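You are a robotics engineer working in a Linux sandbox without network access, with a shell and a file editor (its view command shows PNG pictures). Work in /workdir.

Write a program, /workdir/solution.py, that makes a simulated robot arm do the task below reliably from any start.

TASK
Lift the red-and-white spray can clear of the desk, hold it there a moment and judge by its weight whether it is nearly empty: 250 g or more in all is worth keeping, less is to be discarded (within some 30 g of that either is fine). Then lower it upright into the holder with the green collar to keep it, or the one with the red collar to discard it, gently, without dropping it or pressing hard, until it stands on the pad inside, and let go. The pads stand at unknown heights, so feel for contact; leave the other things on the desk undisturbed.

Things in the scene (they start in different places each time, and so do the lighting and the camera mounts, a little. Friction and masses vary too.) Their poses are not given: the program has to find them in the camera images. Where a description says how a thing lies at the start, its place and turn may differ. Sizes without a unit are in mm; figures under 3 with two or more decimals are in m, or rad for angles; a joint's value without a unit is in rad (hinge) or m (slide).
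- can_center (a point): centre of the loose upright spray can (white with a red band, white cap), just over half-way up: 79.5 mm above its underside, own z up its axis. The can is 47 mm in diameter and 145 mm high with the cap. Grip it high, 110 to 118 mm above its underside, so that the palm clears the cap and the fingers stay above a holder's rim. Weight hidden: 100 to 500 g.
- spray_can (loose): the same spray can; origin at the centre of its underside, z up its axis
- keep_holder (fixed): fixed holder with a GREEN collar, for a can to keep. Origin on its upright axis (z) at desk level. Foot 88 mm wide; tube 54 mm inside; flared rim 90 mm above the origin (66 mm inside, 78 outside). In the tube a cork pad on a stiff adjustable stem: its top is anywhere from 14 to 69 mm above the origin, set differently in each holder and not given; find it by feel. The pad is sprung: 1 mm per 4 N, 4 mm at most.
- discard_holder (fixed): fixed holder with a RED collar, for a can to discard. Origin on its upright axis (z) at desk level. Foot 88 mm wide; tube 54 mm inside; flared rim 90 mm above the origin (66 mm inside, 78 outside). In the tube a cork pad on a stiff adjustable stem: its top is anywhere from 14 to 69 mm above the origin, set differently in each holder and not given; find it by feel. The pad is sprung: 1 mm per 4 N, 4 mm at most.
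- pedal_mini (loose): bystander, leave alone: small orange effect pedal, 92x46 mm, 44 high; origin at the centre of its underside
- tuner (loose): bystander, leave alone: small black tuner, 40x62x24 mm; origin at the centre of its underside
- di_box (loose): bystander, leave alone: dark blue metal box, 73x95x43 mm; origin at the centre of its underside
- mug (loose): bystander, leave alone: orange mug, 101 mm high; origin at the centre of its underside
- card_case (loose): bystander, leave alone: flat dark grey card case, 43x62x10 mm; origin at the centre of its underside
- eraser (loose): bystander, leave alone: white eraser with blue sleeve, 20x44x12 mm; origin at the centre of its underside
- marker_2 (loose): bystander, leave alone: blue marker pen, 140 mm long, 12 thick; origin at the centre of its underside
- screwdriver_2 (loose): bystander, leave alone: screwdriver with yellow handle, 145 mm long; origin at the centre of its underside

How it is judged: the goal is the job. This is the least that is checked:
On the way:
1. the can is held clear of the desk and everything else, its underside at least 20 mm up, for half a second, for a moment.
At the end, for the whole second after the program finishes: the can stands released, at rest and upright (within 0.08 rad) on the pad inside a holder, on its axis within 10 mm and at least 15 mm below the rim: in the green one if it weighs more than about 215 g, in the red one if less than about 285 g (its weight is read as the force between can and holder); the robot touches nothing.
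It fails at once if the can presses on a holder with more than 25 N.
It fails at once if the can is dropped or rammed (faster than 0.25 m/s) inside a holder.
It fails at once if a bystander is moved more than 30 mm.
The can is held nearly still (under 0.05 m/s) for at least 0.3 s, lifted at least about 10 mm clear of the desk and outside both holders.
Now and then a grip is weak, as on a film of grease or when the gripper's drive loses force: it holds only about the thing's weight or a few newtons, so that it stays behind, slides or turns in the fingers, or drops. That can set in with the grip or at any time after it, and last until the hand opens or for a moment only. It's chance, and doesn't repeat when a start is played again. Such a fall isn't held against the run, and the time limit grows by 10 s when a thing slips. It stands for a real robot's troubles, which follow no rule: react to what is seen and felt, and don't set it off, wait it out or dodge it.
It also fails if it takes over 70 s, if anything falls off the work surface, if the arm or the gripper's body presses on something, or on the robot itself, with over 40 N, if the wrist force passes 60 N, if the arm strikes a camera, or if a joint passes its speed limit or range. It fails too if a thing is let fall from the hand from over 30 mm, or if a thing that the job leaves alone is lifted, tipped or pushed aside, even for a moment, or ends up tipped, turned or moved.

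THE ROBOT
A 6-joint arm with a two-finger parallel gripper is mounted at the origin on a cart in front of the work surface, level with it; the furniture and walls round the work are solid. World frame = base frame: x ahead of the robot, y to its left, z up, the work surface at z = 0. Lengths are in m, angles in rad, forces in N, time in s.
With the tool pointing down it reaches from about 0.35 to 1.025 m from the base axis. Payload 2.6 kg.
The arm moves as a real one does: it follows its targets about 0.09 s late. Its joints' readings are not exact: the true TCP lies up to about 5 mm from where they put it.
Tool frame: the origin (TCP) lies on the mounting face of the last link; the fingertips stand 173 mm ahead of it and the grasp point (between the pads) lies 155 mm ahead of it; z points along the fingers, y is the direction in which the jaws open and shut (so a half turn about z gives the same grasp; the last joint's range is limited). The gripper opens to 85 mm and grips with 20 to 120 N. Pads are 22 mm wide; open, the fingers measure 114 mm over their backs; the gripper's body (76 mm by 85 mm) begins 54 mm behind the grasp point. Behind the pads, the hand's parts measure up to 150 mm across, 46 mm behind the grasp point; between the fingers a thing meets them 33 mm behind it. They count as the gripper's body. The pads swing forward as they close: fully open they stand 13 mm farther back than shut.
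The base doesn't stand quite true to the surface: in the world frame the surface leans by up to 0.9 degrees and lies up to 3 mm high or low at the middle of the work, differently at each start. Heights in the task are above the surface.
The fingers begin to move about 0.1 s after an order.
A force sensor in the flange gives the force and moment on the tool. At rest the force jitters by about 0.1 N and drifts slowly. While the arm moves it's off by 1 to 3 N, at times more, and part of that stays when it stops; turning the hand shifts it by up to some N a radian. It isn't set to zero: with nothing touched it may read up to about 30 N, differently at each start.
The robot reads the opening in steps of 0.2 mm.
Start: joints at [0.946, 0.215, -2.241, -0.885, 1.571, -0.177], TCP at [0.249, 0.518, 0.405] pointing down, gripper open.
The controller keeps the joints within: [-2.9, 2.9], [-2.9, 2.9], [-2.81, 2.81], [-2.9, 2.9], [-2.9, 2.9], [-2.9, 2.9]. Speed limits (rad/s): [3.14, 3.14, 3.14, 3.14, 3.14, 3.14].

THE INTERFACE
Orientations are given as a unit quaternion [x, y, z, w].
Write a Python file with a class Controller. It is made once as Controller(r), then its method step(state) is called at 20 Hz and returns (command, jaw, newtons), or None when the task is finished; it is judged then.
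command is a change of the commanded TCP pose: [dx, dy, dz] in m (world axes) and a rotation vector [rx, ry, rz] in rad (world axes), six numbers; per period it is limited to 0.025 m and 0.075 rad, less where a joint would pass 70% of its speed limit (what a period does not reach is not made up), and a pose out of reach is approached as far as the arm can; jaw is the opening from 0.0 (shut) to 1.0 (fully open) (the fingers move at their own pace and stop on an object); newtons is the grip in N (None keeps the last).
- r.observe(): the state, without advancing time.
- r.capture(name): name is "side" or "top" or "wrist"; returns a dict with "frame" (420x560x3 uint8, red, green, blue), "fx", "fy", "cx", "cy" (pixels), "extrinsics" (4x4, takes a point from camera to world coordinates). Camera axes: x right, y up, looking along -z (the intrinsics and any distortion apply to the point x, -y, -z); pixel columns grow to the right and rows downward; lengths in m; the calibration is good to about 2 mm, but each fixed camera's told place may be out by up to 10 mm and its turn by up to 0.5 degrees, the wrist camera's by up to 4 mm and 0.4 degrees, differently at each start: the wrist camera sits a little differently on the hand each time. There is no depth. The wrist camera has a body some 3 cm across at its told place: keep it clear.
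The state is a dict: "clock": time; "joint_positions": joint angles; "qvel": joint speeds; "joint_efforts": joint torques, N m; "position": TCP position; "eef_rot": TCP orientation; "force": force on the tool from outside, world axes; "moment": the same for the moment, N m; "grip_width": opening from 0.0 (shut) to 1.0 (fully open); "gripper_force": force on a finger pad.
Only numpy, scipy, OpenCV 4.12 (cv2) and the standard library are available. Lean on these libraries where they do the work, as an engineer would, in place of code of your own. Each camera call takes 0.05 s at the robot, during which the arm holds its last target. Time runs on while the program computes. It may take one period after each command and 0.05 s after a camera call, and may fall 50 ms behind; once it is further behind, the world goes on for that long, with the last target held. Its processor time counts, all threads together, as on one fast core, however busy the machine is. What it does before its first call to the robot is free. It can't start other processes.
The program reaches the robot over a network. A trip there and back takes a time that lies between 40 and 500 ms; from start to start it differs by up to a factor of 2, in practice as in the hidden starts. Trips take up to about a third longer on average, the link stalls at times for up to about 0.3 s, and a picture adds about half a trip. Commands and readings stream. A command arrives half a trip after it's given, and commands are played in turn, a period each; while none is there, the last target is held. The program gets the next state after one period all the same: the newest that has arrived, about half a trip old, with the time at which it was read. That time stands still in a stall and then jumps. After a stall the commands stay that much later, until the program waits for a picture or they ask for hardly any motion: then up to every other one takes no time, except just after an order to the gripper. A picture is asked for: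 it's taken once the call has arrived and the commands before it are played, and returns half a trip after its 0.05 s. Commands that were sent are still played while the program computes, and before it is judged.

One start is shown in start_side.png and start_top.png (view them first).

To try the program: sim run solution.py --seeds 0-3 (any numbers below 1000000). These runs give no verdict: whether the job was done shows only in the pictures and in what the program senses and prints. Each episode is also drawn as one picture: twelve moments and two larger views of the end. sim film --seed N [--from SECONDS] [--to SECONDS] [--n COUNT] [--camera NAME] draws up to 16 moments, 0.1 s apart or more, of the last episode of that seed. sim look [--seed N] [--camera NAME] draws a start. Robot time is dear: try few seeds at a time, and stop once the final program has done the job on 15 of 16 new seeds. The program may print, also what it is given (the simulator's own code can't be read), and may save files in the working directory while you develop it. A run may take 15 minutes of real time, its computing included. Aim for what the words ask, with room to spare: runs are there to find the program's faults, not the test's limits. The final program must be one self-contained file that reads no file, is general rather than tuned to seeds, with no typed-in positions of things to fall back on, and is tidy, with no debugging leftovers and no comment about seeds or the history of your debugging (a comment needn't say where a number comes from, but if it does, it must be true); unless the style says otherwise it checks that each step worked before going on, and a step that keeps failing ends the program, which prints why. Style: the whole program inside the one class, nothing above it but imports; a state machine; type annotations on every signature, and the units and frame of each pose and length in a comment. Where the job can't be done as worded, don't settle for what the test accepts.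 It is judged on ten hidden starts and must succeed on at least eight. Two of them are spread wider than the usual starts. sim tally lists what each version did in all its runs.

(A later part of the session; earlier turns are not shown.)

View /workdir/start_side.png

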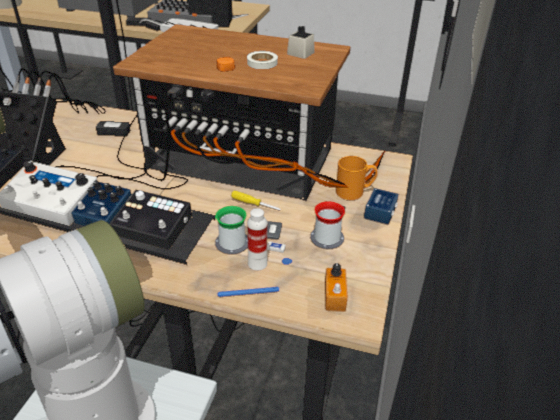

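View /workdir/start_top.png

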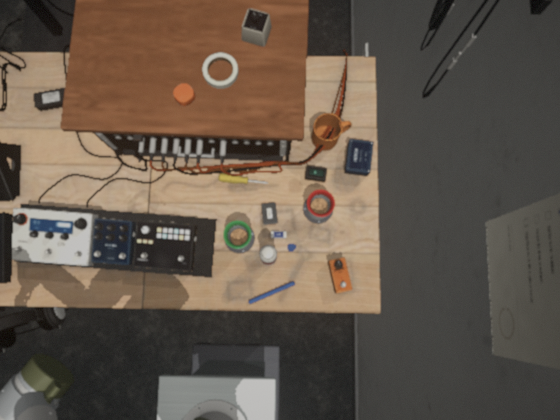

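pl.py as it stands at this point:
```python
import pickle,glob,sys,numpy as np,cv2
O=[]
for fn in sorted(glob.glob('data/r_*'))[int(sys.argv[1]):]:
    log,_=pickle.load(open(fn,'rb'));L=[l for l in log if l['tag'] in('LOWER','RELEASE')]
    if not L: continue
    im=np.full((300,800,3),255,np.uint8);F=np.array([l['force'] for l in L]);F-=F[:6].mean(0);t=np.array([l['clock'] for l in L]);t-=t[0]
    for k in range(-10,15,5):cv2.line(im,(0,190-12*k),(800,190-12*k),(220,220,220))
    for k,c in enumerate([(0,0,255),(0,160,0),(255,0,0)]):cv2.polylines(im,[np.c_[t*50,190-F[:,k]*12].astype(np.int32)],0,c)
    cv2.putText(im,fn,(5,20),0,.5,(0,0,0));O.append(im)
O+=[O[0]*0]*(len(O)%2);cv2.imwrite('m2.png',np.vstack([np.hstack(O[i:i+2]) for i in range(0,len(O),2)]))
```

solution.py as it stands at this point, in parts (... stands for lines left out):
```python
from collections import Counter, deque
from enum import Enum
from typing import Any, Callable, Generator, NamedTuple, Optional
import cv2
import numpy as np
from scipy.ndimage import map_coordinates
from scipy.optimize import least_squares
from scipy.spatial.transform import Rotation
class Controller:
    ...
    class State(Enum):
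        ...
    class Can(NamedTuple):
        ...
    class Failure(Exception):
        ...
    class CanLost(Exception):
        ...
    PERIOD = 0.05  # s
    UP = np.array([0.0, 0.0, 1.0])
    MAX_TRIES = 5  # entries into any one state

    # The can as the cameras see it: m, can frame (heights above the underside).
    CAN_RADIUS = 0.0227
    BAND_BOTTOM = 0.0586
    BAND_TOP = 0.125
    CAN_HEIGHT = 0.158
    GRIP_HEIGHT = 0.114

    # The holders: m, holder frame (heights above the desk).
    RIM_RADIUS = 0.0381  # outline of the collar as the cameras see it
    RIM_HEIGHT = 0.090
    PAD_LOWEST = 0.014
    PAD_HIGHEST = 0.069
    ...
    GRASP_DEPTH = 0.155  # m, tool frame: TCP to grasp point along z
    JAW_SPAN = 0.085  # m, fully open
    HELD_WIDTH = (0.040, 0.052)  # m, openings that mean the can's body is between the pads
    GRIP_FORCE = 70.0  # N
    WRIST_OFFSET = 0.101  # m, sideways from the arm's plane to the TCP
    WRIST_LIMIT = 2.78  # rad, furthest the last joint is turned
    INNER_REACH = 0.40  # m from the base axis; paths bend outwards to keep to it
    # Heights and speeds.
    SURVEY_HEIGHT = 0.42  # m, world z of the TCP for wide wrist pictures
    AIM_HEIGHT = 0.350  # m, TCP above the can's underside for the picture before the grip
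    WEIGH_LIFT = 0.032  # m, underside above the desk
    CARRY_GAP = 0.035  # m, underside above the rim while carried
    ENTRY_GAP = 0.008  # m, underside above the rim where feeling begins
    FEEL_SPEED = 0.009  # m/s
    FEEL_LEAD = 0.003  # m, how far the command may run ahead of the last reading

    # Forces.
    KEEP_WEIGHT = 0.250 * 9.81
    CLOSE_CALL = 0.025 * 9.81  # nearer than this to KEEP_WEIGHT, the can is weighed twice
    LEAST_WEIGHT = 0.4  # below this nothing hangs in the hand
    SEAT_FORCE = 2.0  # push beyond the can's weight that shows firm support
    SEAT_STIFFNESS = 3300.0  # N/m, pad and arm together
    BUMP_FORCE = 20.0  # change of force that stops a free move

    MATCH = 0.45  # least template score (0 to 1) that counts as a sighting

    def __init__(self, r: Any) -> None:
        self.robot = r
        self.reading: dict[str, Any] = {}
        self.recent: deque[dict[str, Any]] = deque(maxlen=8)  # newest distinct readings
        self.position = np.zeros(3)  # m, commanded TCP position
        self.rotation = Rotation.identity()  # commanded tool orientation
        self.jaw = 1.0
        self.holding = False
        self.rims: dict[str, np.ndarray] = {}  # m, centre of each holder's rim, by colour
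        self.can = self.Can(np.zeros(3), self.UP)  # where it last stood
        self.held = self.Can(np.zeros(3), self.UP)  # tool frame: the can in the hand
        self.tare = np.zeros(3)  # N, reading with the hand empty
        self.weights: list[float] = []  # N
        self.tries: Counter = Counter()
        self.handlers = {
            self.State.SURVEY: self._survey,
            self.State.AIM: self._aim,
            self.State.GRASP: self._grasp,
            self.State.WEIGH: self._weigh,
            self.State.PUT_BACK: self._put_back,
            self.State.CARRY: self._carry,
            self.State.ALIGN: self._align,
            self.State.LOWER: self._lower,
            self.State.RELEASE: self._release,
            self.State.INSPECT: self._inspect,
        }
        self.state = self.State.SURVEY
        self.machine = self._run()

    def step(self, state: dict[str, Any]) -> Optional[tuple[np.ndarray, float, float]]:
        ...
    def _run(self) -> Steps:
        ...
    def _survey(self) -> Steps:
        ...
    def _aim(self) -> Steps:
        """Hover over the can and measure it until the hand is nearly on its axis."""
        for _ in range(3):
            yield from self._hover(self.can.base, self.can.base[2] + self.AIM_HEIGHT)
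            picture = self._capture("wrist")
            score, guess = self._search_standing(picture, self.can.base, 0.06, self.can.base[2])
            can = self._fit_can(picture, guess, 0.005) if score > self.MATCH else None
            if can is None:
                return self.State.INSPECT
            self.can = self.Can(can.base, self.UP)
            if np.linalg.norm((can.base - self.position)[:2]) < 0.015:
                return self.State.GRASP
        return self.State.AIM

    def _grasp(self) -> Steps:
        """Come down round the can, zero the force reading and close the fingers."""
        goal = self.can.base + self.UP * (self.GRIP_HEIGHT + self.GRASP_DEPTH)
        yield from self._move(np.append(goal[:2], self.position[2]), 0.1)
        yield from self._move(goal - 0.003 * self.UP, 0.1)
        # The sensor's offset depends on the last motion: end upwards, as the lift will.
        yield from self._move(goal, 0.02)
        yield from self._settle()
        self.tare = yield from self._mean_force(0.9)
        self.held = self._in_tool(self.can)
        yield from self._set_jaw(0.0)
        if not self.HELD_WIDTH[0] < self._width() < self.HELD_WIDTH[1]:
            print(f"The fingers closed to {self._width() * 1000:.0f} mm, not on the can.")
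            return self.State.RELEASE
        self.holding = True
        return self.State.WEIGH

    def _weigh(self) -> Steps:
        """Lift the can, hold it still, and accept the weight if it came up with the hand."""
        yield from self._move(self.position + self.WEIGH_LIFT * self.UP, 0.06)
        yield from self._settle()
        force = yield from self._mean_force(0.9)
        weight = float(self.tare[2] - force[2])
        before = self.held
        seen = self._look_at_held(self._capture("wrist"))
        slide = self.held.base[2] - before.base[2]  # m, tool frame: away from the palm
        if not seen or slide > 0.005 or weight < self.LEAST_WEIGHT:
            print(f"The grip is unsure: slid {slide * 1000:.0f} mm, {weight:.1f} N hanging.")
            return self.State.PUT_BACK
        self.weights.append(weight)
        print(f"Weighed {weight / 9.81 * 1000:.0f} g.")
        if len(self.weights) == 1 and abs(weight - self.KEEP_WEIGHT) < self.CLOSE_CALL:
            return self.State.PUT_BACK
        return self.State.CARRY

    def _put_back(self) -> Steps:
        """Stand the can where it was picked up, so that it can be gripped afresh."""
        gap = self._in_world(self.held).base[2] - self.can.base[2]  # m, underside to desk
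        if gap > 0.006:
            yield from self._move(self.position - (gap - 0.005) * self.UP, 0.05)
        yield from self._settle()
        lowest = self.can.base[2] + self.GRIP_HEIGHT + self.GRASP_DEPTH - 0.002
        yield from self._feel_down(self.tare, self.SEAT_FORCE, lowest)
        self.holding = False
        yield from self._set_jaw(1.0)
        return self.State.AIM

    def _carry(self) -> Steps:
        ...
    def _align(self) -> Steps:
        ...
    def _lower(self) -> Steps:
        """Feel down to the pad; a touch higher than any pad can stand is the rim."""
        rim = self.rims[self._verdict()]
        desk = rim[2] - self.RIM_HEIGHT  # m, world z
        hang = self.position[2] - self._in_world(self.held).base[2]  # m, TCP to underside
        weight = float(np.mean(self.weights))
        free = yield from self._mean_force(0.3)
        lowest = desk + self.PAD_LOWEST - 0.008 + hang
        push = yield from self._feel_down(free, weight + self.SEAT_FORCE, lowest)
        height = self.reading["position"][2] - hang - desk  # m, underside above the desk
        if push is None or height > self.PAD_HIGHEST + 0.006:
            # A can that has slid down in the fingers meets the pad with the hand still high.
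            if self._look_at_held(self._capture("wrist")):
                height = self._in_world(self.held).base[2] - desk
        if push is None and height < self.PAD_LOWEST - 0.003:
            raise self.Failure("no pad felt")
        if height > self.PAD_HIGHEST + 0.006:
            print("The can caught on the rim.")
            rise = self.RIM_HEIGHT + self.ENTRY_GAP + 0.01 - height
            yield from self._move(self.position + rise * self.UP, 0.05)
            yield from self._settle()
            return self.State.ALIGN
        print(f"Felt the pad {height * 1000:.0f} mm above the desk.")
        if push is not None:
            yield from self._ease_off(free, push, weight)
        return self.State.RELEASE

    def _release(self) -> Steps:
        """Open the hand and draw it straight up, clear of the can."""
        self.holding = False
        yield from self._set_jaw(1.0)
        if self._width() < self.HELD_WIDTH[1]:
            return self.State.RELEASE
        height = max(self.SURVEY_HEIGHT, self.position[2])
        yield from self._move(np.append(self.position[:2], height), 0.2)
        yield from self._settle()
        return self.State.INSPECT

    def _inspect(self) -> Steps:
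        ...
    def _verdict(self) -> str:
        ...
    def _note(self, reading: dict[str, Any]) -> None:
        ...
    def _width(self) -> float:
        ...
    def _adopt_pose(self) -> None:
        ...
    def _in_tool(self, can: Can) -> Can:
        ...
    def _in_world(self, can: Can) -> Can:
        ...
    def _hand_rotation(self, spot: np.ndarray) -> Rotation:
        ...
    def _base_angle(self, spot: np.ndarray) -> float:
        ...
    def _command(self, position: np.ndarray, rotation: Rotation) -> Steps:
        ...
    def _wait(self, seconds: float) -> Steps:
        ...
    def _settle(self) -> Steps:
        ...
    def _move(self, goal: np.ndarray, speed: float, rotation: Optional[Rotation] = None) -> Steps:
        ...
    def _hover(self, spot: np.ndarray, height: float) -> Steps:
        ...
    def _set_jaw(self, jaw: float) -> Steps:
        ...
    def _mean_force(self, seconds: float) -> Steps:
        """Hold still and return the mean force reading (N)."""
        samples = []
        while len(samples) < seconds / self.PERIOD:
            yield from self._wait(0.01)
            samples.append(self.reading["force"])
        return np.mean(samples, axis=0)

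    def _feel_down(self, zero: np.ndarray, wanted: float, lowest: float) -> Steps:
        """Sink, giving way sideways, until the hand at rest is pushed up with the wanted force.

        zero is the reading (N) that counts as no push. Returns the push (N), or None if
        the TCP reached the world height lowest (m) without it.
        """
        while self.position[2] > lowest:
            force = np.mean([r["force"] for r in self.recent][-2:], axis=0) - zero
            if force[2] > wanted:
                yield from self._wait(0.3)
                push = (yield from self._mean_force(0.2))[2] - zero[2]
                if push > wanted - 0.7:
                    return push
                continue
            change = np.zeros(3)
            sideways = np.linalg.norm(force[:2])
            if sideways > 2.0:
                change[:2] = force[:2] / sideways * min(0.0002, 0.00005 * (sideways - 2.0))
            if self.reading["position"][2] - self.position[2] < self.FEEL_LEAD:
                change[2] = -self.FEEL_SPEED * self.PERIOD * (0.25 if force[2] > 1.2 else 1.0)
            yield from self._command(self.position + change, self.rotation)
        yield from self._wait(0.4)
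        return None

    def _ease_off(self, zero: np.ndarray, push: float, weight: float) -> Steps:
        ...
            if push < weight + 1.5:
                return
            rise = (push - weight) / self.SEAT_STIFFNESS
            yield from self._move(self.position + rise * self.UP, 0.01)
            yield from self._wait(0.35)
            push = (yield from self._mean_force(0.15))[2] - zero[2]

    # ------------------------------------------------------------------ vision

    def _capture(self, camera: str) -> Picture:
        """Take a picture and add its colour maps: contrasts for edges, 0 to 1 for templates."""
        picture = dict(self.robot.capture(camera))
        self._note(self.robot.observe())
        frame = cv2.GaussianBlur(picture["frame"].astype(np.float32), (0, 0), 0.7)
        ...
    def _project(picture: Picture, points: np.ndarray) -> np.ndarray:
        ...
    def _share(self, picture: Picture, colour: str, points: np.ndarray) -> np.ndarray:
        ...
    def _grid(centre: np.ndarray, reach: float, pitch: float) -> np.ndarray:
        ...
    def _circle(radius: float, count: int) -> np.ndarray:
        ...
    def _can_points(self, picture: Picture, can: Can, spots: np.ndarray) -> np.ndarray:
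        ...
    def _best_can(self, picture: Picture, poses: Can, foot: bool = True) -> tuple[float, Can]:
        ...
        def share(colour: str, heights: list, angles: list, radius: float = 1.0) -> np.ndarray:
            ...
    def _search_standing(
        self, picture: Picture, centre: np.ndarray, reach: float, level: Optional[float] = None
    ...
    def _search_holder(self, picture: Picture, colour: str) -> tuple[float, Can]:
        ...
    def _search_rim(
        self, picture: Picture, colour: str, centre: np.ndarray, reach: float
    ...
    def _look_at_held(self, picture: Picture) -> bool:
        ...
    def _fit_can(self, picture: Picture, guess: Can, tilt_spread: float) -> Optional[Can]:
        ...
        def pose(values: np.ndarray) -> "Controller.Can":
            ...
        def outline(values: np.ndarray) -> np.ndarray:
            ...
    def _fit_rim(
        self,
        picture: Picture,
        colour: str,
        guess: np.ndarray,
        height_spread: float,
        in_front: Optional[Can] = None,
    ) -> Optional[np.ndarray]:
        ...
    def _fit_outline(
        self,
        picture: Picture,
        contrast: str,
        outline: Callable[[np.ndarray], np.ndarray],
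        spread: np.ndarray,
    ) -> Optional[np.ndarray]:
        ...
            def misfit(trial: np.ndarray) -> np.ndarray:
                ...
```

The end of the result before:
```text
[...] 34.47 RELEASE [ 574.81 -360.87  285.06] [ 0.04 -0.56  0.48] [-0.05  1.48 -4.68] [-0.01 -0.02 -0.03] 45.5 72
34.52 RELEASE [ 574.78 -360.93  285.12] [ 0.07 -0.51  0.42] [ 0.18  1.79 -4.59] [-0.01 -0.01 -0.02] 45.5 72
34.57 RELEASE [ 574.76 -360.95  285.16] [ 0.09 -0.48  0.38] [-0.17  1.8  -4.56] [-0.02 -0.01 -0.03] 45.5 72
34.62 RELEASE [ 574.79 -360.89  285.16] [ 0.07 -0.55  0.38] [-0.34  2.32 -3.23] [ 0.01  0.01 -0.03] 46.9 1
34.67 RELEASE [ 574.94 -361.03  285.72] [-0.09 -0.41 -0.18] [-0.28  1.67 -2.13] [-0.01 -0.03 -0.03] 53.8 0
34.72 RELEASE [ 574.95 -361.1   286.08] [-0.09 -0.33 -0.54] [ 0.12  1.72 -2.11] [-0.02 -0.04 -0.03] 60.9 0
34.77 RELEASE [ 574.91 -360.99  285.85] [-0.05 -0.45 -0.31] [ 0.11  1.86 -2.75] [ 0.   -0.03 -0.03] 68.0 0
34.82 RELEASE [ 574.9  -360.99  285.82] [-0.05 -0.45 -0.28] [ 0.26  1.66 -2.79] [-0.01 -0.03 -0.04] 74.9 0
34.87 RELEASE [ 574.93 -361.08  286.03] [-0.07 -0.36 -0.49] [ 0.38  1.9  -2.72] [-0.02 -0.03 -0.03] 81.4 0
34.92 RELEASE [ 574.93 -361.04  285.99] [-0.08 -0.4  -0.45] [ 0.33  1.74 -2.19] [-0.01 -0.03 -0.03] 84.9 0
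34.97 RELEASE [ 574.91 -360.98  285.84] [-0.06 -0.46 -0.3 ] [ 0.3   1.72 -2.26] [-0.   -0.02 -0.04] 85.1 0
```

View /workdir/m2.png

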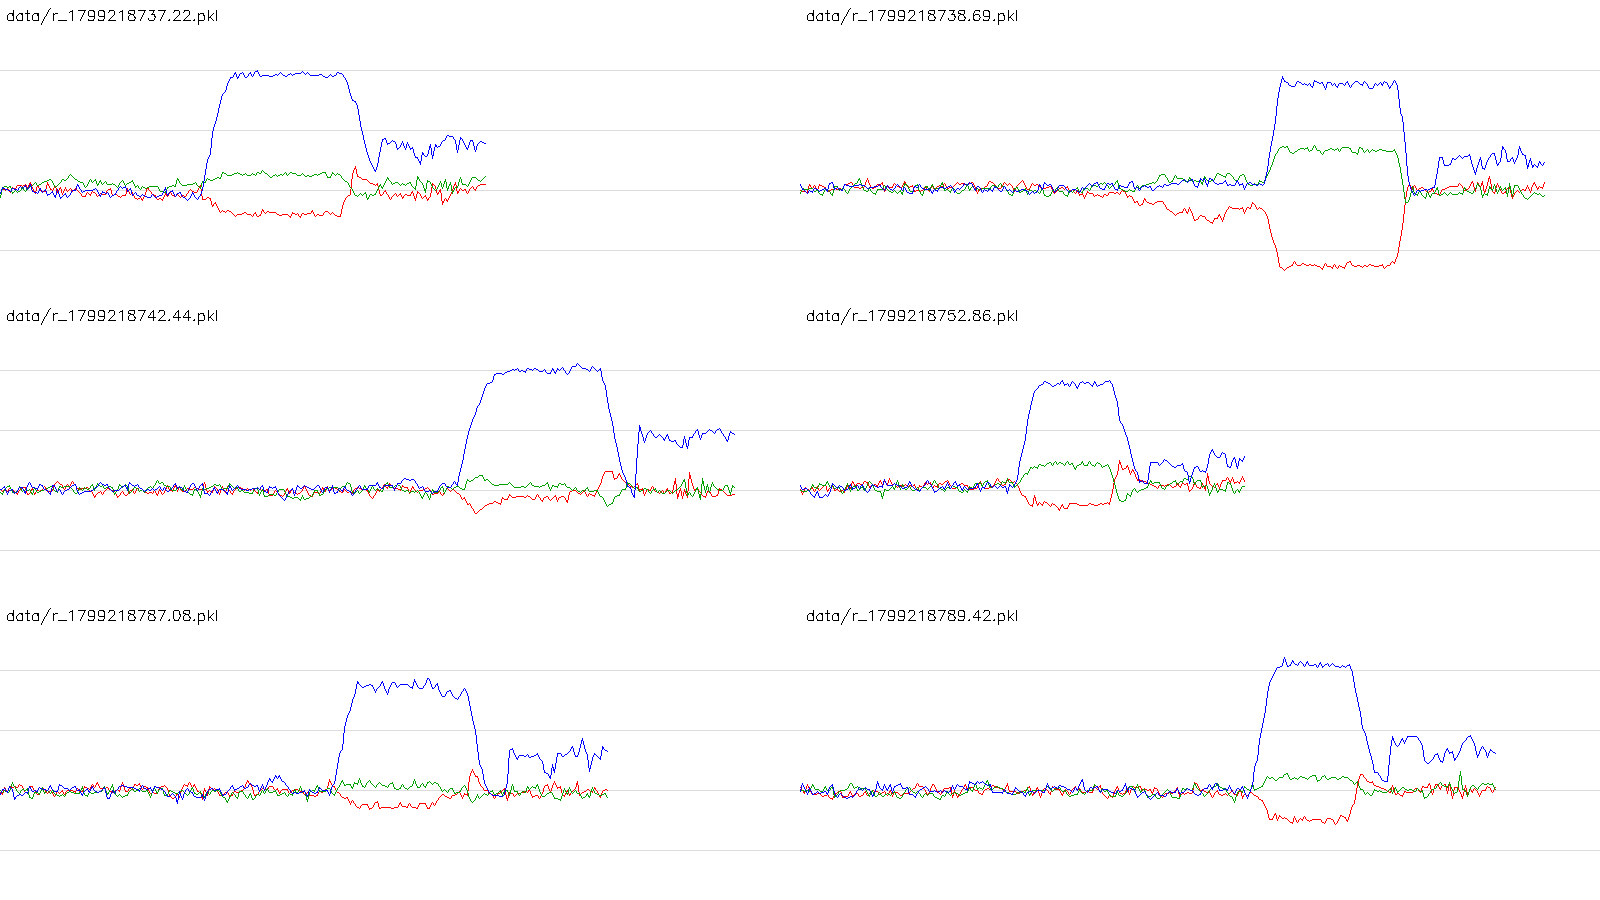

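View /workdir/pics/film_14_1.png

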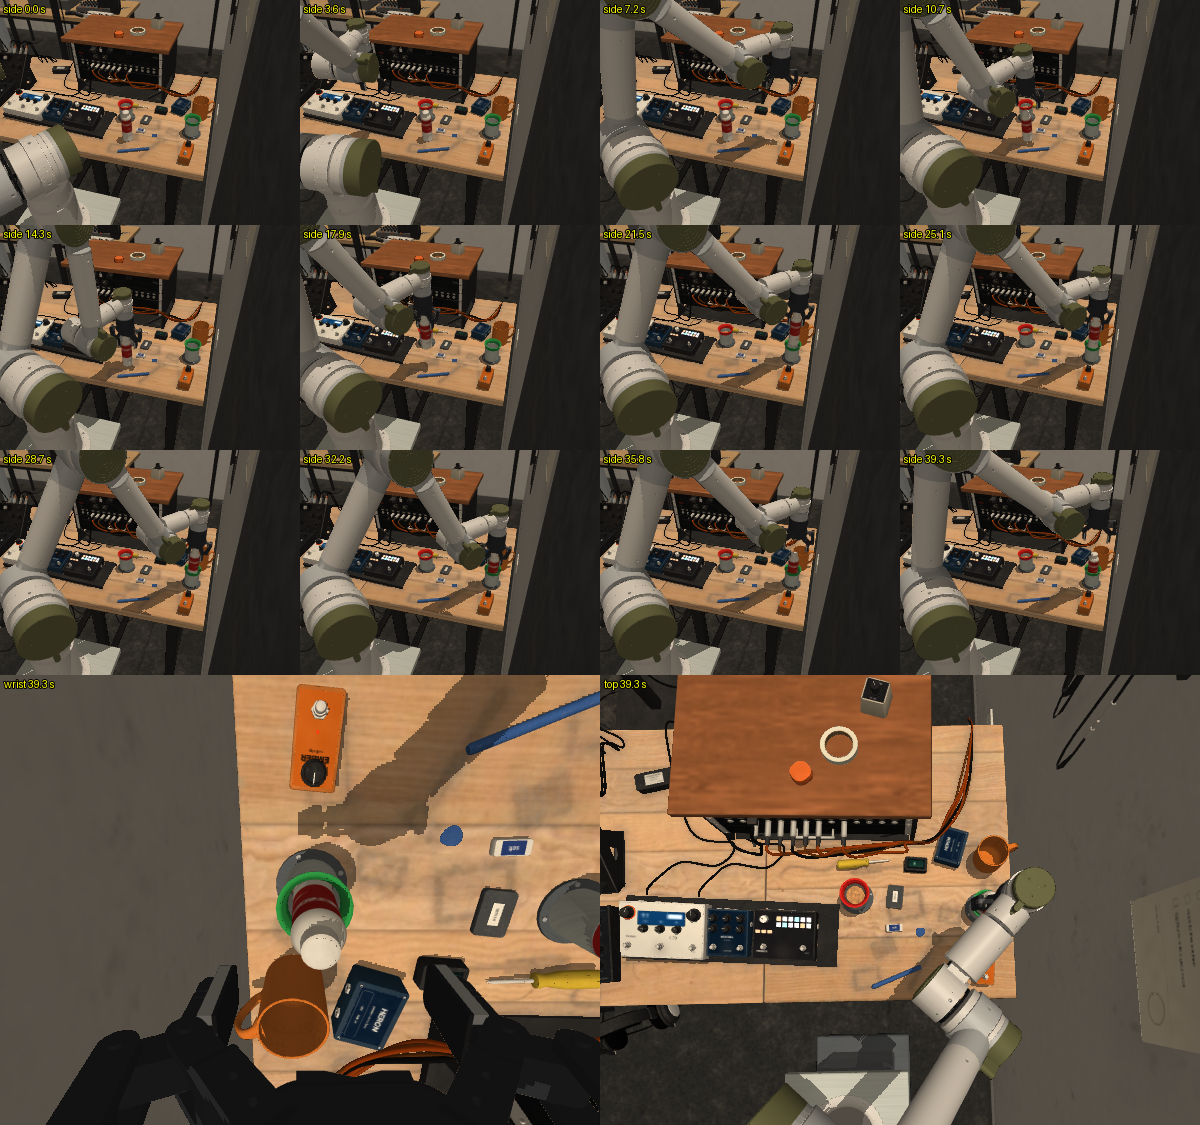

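```bash
cd /workdir; python3 - <<'E'
s=open('solution.py').read()
def rep(a,b):
    global s
    assert s.count(a)==1,a
    s=s.replace(a,b)
a=s.index("    def _feel_down");b=s.index("    # ------------------------------------------------------------------ vision")
s=s[:a]+'''    def _force_now(self) -> np.ndarray:
        """Mean of the two newest force readings (N)."""
        return np.mean([r["force"] for r in self.recent][-2:], axis=0)

    def _feel_down(self, zero: np.ndarray, wanted: float, lowest: float, speed: float) -> Steps:
        """Sink at a speed (m/s), giving way sideways, until pushed up with the wanted force.

        zero is the reading (N) that counts as no push. Returns whether the push was still
        there at rest; False means the TCP reached the world height lowest (m) without it.
        """
        while self.position[2] > lowest:
            force = self._force_now() - zero
            if force[2] > wanted:
                yield from self._wait(0.25)
                if (yield from self._mean_force(0.15))[2] - zero[2] > 0.85 * wanted:
                    return True
                continue
            change = np.zeros(3)  # m
            sideways = np.linalg.norm(force[:2])
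            if sideways > 1.5:
                change[:2] = force[:2] / sideways * min(0.0002, 0.00005 * (sideways - 1.5))
            if self.reading["position"][2] - self.position[2] < self.FEEL_LEAD:
                change[2] = -self.PERIOD * (self.CREEP_SPEED if force[2] > self.TOUCH else speed)
            yield from self._command(self.position + change, self.rotation)
        yield from self._wait(0.4)
        return False

    def _seat(self, zero: np.ndarray, weight: float) -> Steps:
        """Unload the pad and touch it again so slowly that it bears little more than the can.

        A pad left pressed down would spring the can up on release, and the joints stick
        too much under load to ease the push off directly.
        """
        pressed = self.position[2]  # m, world z of the TCP
        while self._force_now()[2] - zero[2] > self.TOUCH and self.position[2] < pressed + 0.007:
            rise = self.FEEL_SPEED * self.PERIOD
            yield from self._command(self.position + rise * self.UP, self.rotation)
        yield from self._wait(0.3)
        wanted = max(self.TOUCH, weight - 1.0)
        return (yield from self._feel_down(zero, wanted, pressed - 0.002, self.CREEP_SPEED))

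'''+s[b:]
rep("""    SEAT_STIFFNESS = 3300.0  # N/m, pad and arm together
""","")
rep("""    SEAT_FORCE""","""    TOUCH = 1.2  # least push that stands out from the sensor's noise
    SEAT_FORCE""")
rep("""    FEEL_LEAD =""","""    CREEP_SPEED = 0.0025  # m/s
    FEEL_LEAD =""")
rep("GRIP_HEIGHT = 0.114","GRIP_HEIGHT = 0.116")
rep("""            self.can = self.Can(can.base, self.UP)
""","""            level = (can.base[2] + self.can.base[2]) / 2  # m; one view gives a rough height only
            self.can = self.Can(np.append(can.base[:2], level), self.UP)
""")
rep("""        self.holding = True
        return""","""        if not self._look_at_held(self._capture("wrist")):
            print("The can is not seen between the fingers.")
            return self.State.RELEASE
        self.holding = True
        self.can = self._in_world(self.held)
        self.grip_level = self.reading["position"][2]
        return""")
rep("""        self.tare = np.zeros""","""        self.grip_level = 0.0  # m, world z of the TCP at the last grip
        self.tare = np.zeros""")
rep("slide > 0.005","slide > 0.006")
rep("""        if gap > 0.006:
            yield from self._move(self.position - (gap - 0.005) * self.UP, 0.05)
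        yield from self._settle()
        lowest = self.can.base[2] + self.GRIP_HEIGHT + self.GRASP_DEPTH - 0.002
        yield from self._feel_down(self.tare, self.SEAT_FORCE, lowest)
""","""        drop = min(gap, self.position[2] - self.grip_level) - 0.003  # m
        if drop > 0.0:
            yield from self._move(self.position - drop * self.UP, 0.05)
            yield from self._settle()
        if gap > 0.001:
            lowest = max(self.grip_level - 0.002, self.position[2] - 0.008)
            yield from self._feel_down(self.tare, self.TOUCH, lowest, self.CREEP_SPEED)
""")
a=s.index("        push = yield from self._feel_down(free");b=s.index("    def _release")
s=s[:a]+'''        felt = yield from self._feel_down(free, weight + self.SEAT_FORCE, lowest, self.FEEL_SPEED)
        # A can that has slid in the fingers meets the pad with the hand at another height.
        self._look_at_held(self._capture("wrist"))
        height = self._in_world(self.held).base[2] - desk  # m, underside above the desk
        if height > self.PAD_HIGHEST + 0.006:
            print("The can caught on the rim.")
            rise = self.RIM_HEIGHT + self.ENTRY_GAP + 0.01 - height
            yield from self._move(self.position + rise * self.UP, 0.05)
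            yield from self._settle()
            return self.State.ALIGN
        if not felt and height < self.PAD_LOWEST - 0.003:
            raise self.Failure("no pad felt")
        print(f"The can met the pad {height * 1000:.0f} mm above the desk.")
        if felt and not (yield from self._seat(free, weight)):
            print("The pad was not felt again.")
            return self.State.LOWER
        return self.State.RELEASE

'''+s[b:]
open('solution.py','w').write(s)
E
sh mkdev.sh; sim run dev.py --seeds 8-15 > o.txt; grep -v "   stand\|   rim" o.txt; python3 pl.py 10
```

View /workdir/m2.png

```text
seed 8: ran (52.26 s, 0.91 s of it while the program computed)
  peaks (forces smoothed over 0.04 s; joint_speed as a share of its limit): {'wrist_N': 6.66, 'joint_speed': 0.28}
  printed:
    0.0 SURVEY
    7.7 AIM
       can (array([ 386.6, -332.8,   -7. ]), 'tool', array([ -2. ,  15.9, 356.1]), array([-0.005, -0.001]))
       can (array([ 385.5, -333.1,   -3.2]), 'tool', array([ 3.000e-01, -1.600e+00,  3.473e+02]), array([0.   , 0.002]))
    10.8 GRASP
       can (array([ 384.4, -333.6,   -1.8]), 'tool', array([  1. ,  -0.9, 270.3]), array([-0.019, -0.004]))
    14.9 WEIGH
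       can (array([ 384.5, -333.6,   28.6]), 'tool', array([  0.9,  -0.8, 271.9]), array([-0.025, -0.005]))
    Weighed 231 g.
    17.4 PUT_BACK
    22.1 AIM
       can (array([ 386.3, -334. ,   -4. ]), 'tool', array([ -2. ,  -0.7, 352.1]), array([-0.002, -0.001]))
    23.8 GRASP
       can (array([ 385. , -334.6,   -2.3]), 'tool', array([  1.5,  -0.6, 270.8]), array([-0.022, -0.006]))
    27.9 WEIGH
       can (array([ 384.9, -334.6,   28.5]), 'tool', array([  1.5,  -0.6, 271.9]), array([-0.027, -0.006]))
    Weighed 308 g.
    30.4 CARRY
       can (array([544.8, -59.4, 118.9]), 'tool', array([  1.2,  -0.6, 274.7]), array([-0.033, -0.002]))
    33.8 ALIGN
    35.2 LOWER
       can (array([544.7, -58.9,  31.6]), 'tool', array([  1.8,  -0.3, 273.4]), array([-0.035, -0.006]))
    The can met the pad 36 mm above the desk.
    47.2 RELEASE
    49.8 INSPECT
       inholder green 0.99 [548. -59.  30.]
    The can stands in the green holder.
    50.6 DONE
    /workdir/data/r_1799218969.42.pkl
       lower: peak z 9.3 side 1.9 end [ 1.4 -0.1  4.6] maxq6 2.78
seed 9: ran (55.05 s, 1.49 s of it while the program computed)
  peaks (forces smoothed over 0.04 s; joint_speed as a share of its limit): {'wrist_N': 8.13, 'joint_speed': 0.3}
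  printed:
    0.0 SURVEY
    7.8 AIM
       can (array([ 5.255e+02, -2.130e+02,  4.000e-01]), 'tool', array([ -3.2,   1.3, 345.2]), array([-0.005,  0.001]))
    9.9 GRASP
       can (array([ 524. , -212.3,   -1.7]), 'tool', array([  2.1,   0.7, 271.3]), array([-0.035,  0.008]))
    14.3 WEIGH
       can (array([ 523.8, -212.2,   29.8]), 'tool', array([  2. ,   0.6, 271.6]), array([-0.036,  0.009]))
    Weighed 445 g.
    16.7 CARRY
       can (array([ 490.8, -121. ,  123.7]), 'tool', array([  2.1,   0.6, 270.9]), array([-0.034,  0.008]))
    19.1 ALIGN
    20.7 LOWER
       can (array([ 491.2, -120.4,   30.8]), 'tool', array([  2.6,   0.8, 273.7]), array([-0.049,  0.007]))
    The can met the pad 34 mm above the desk.
    32.6 RELEASE
    35.2 INSPECT
       inholder red 0.0 [661. -28.   4.]
       inholder green 0.18 [ 495. -120.   35.]
    36.1 AIM
    38.4 INSPECT
       inholder red 0.02 [667. -26.  10.]
       inholder green 0.1 [ 495. -120.   29.]
    40.2 AIM
    42.7 INSPECT
       inholder red 0.02 [661. -22.   4.]
       inholder green 0.11 [ 487. -124.   47.]
    44.5 AIM
    46.9 INSPECT
       inholder red 0.02 [661. -22.   4.]
       inholder green 0.12 [ 487. -124.   43.]
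    48.7 AIM
    51.1 INSPECT
       inholder red 0.02 [661. -22.   4.]
       inholder green 0.11 [ 495. -120.   27.]
    Stopped, could not locate the can from above: no success in 5 tries.
    52.9 AIM
    /workdir/data/r_1799218979.07.pkl
       lower: peak z 11.5 side 4.0 end [0.9 0.3 6.6] maxq6 2.78
seed 10: ran (35.01 s, 0.81 s of it while the program computed)
  peaks (forces smoothed over 0.04 s; joint_speed as a share of its limit): {'wrist_N': 6.33, 'joint_speed': 0.29}
  printed:
    0.0 SURVEY
    7.9 AIM
       can (array([ 506.9, -189.6,   -1. ]), 'tool', array([  2.9,  -1.4, 344.7]), array([-0.003, -0.002]))
    10.2 GRASP
       can (array([ 506.2, -191.3,   -1. ]), 'tool', array([  1.2,  -2.3, 268.2]), array([-0.02 , -0.002]))
    14.4 WEIGH
       can (array([ 505.9, -191.6,   30.5]), 'tool', array([  1.2,  -2.3, 268.6]), array([-0.021, -0.001]))
    Weighed 519 g.
    16.9 CARRY
       can (array([ 639.8, -114.1,  116.4]), 'tool', array([  1.2,  -2.2, 269.8]), array([-0.025, -0.002]))
    19.4 ALIGN
    20.9 LOWER
       can (array([ 640.8, -113.6,   59.2]), 'tool', array([  1.4,  -2.3, 270.5]), array([-0.03 , -0.001]))
    The can met the pad 65 mm above the desk.
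    29.9 RELEASE
    32.4 INSPECT
       inholder green 1.0 [ 644. -115.   62.]
    The can stands in the green holder.
    33.3 DONE
    /workdir/data/r_1799218951.00.pkl
       lower: peak z 10.6 side 2.6 end [ 1.2 -0.8  6.9] maxq6 2.78
seed 11: stopped at 13.77 s: the arm or the gripper's body pressed on something with over 40 N (gripper body on spray_can_c0) (13.77 s, 0.71 s of it while the program computed)
  peaks (forces smoothed over 0.04 s; joint_speed as a share of its limit): {'wrist_N': 3.14, 'joint_speed': 0.29}
  printed:
    0.0 SURVEY
    7.7 AIM
       can (array([ 444.1, -120.8,  -13.8]), 'tool', array([  0. ,  -0.9, 355.6]), array([ 0.002, -0.   ]))
    9.8 GRASP
seed 12: ran (34.28 s, 0.78 s of it while the program computed)
  peaks (forces smoothed over 0.04 s; joint_speed as a share of its limit): {'wrist_N': 5.91, 'joint_speed': 0.3}
  printed:
    0.0 SURVEY
    7.5 AIM
       can (array([ 534.9, -259.2,   -6.1]), 'tool', array([ -4.1,   1. , 354.4]), array([0.002, 0.003]))
    9.6 GRASP
       can (array([ 5.335e+02, -2.603e+02,  5.000e-01]), 'tool', array([  1.7,  -0.3, 267.7]), array([-0.003,  0.002]))
    13.9 WEIGH
       can (array([ 533.1, -260.2,   33.4]), 'tool', array([  1.8,  -0.4, 266.6]), array([0.   , 0.002]))
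    Weighed 282 g.
    16.3 CARRY
       can (array([ 453. , -154.3,  121.5]), 'tool', array([ 1.500e+00, -2.000e-01,  2.706e+02]), array([-0.012,  0.001]))
    18.7 ALIGN
    20.1 LOWER
       can (array([ 452.5, -153.3,   51.2]), 'tool', array([ 1.40e+00, -1.00e-01,  2.74e+02]), array([-0.024,  0.007]))
    The can met the pad 52 mm above the desk.
    29.4 RELEASE
    31.8 INSPECT
       inholder red 0.0 [628.  -1.   8.]
       inholder green 1.0 [ 450. -153.   61.]
    The can stands in the green holder.
    32.7 DONE
    /workdir/data/r_1799218963.93.pkl
       lower: peak z 8.8 side 2.6 end [-0.4  0.1  3.7] maxq6 2.78
seed 13: ran (49.39 s, 0.52 s of it while the program computed)
  peaks (forces smoothed over 0.04 s; joint_speed as a share of its limit): {'wrist_N': 7.02, 'joint_speed': 0.28}
  printed:
    0.0 SURVEY
    7.2 AIM
       can (array([ 5.712e+02, -2.325e+02, -1.000e-01]), 'tool', array([-1.50e+00,  1.00e-01,  3.48e+02]), array([-0.007, -0.002]))
    9.3 GRASP
       can (array([ 570.5, -230.9,   -2. ]), 'tool', array([  1. ,   2.1, 272.1]), array([-0.029,  0.002]))
    13.6 WEIGH
       can (array([ 570.2, -230.6,   31.3]), 'tool', array([  1.3,   2.3, 270.8]), array([-0.026, -0.001]))
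    Weighed 241 g.
    16.0 PUT_BACK
    20.3 AIM
       can (array([ 571.2, -230.7,    0.6]), 'tool', array([ -0.7,   0.8, 347.6]), array([-0.006, -0.002]))
    21.7 GRASP
       can (array([ 5.706e+02, -2.287e+02,  1.000e-01]), 'tool', array([  1.2,   1.2, 270.7]), array([-0.026,  0.007]))
    26.0 WEIGH
       can (array([ 570. , -228.1,   31.4]), 'tool', array([  1.3,   1.4, 270.9]), array([-0.027,  0.004]))
    Weighed 181 g.
    28.4 CARRY
       can (array([ 612.9, -144.3,  120.4]), 'tool', array([  1. ,   1.5, 272.5]), array([-0.031,  0.005]))
    30.6 ALIGN
    31.9 LOWER
       can (array([ 612.7, -145.1,   28.6]), 'tool', array([  1.9,   1. , 269.2]), array([-0.025,  0.007]))
    The can met the pad 32 mm above the desk.
    44.6 RELEASE
    46.9 INSPECT
       inholder red 1.0 [ 612. -146.   35.]
    The can stands in the red holder.
    47.8 DONE
    /workdir/data/r_1799219007.80.pkl
       lower: peak z 9.5 side 2.6 end [-1.1  0.1  3.3] maxq6 2.75
seed 14: ran (37.87 s, 0.67 s of it while the program computed)
  peaks (forces smoothed over 0.04 s; joint_speed as a share of its limit): {'wrist_N': 7.17, 'joint_speed': 0.29}
  printed:
    0.0 SURVEY
    7.9 AIM
       can (array([492.3, -94.6,  -4.7]), 'tool', array([  3.1,   1.3, 352.3]), array([-0.001,  0.003]))
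    10.6 GRASP
       can (array([492. , -94.8,  -2.7]), 'tool', array([ 4.000e-01, -2.000e-01,  2.701e+02]), array([-0.009,  0.009]))
    14.8 WEIGH
       can (array([491.8, -94.6,  29.3]), 'tool', array([ 5.000e-01, -2.000e-01,  2.699e+02]), array([-0.009,  0.01 ]))
    Weighed 319 g.
    17.2 CARRY
       can (array([ 592.8, -333.2,  120.1]), 'tool', array([  0.7,   0.3, 270.6]), array([-0.011,  0.008]))
    20.4 ALIGN
    21.9 LOWER
       can (array([ 594.8, -334.2,   38.1]), 'tool', array([7.000e-01, 1.000e-01, 2.737e+02]), array([-0.025,  0.009]))
    The can met the pad 42 mm above the desk.
    33.0 RELEASE
    35.3 INSPECT
       inholder red 0.0 [611. -79.   8.]
       inholder green 0.76 [ 597. -333.   34.]
    The can stands in the green holder.
    36.2 DONE
    /workdir/data/r_1799219007.57.pkl
       lower: peak z 10.1 side 3.4 end [-1.3  1.2  4.2] maxq6 2.78
seed 15: ran (34.52 s, 0.41 s of it while the program computed)
  peaks (forces smoothed over 0.04 s; joint_speed as a share of its limit): {'wrist_N': 6.93, 'joint_speed': 0.29}
  printed:
    0.0 SURVEY
    7.8 AIM
       can (array([569.7, -57.9,  -7.1]), 'tool', array([  4.5,  -1.8, 351.9]), array([-0.001, -0.001]))
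    10.3 GRASP
       can (array([569.1, -61.2,  -3.9]), 'tool', array([  1.6,  -3. , 269. ]), array([-0.012, -0.003]))
    14.6 WEIGH
       can (array([568.5, -61.2,  28.5]), 'tool', array([  1.7,  -2.9, 268.2]), array([-0.011, -0.006]))
    Weighed 455 g.
    17.1 CARRY
       can (array([ 663.3, -104.2,  121.2]), 'tool', array([  1.9,  -3. , 267.5]), array([-0.009, -0.003]))
    19.4 ALIGN
    20.9 LOWER
       can (array([ 663.7, -104.1,   58. ]), 'tool', array([  1.8,  -3.1, 271.2]), array([-0.024, -0.001]))
    The can met the pad 63 mm above the desk.
    29.8 RELEASE
    31.9 INSPECT
       inholder green 0.52 [ 666. -105.   59.]
    The can stands in the green holder.
    32.9 DONE
    /workdir/data/r_1799219009.21.pkl
       lower: peak z 11.2 side 2.5 end [ 0.7 -0.   7. ] maxq6 2.78
seed 8 drawn, picture: /workdir/pics/film_22_8.png
seed 9 drawn, picture: /workdir/pics/film_22_9.png
seed 10 drawn, picture: /workdir/pics/film_22_10.png
seed 11 drawn, picture: /workdir/pics/film_22_11.png
seed 12 drawn, picture: /workdir/pics/film_22_12.png
seed 13 drawn, picture: /workdir/pics/film_22_13.png
seed 14 drawn, picture: /workdir/pics/film_22_14.png
seed 15 drawn, picture: /workdir/pics/film_22_15.png
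8 run
```

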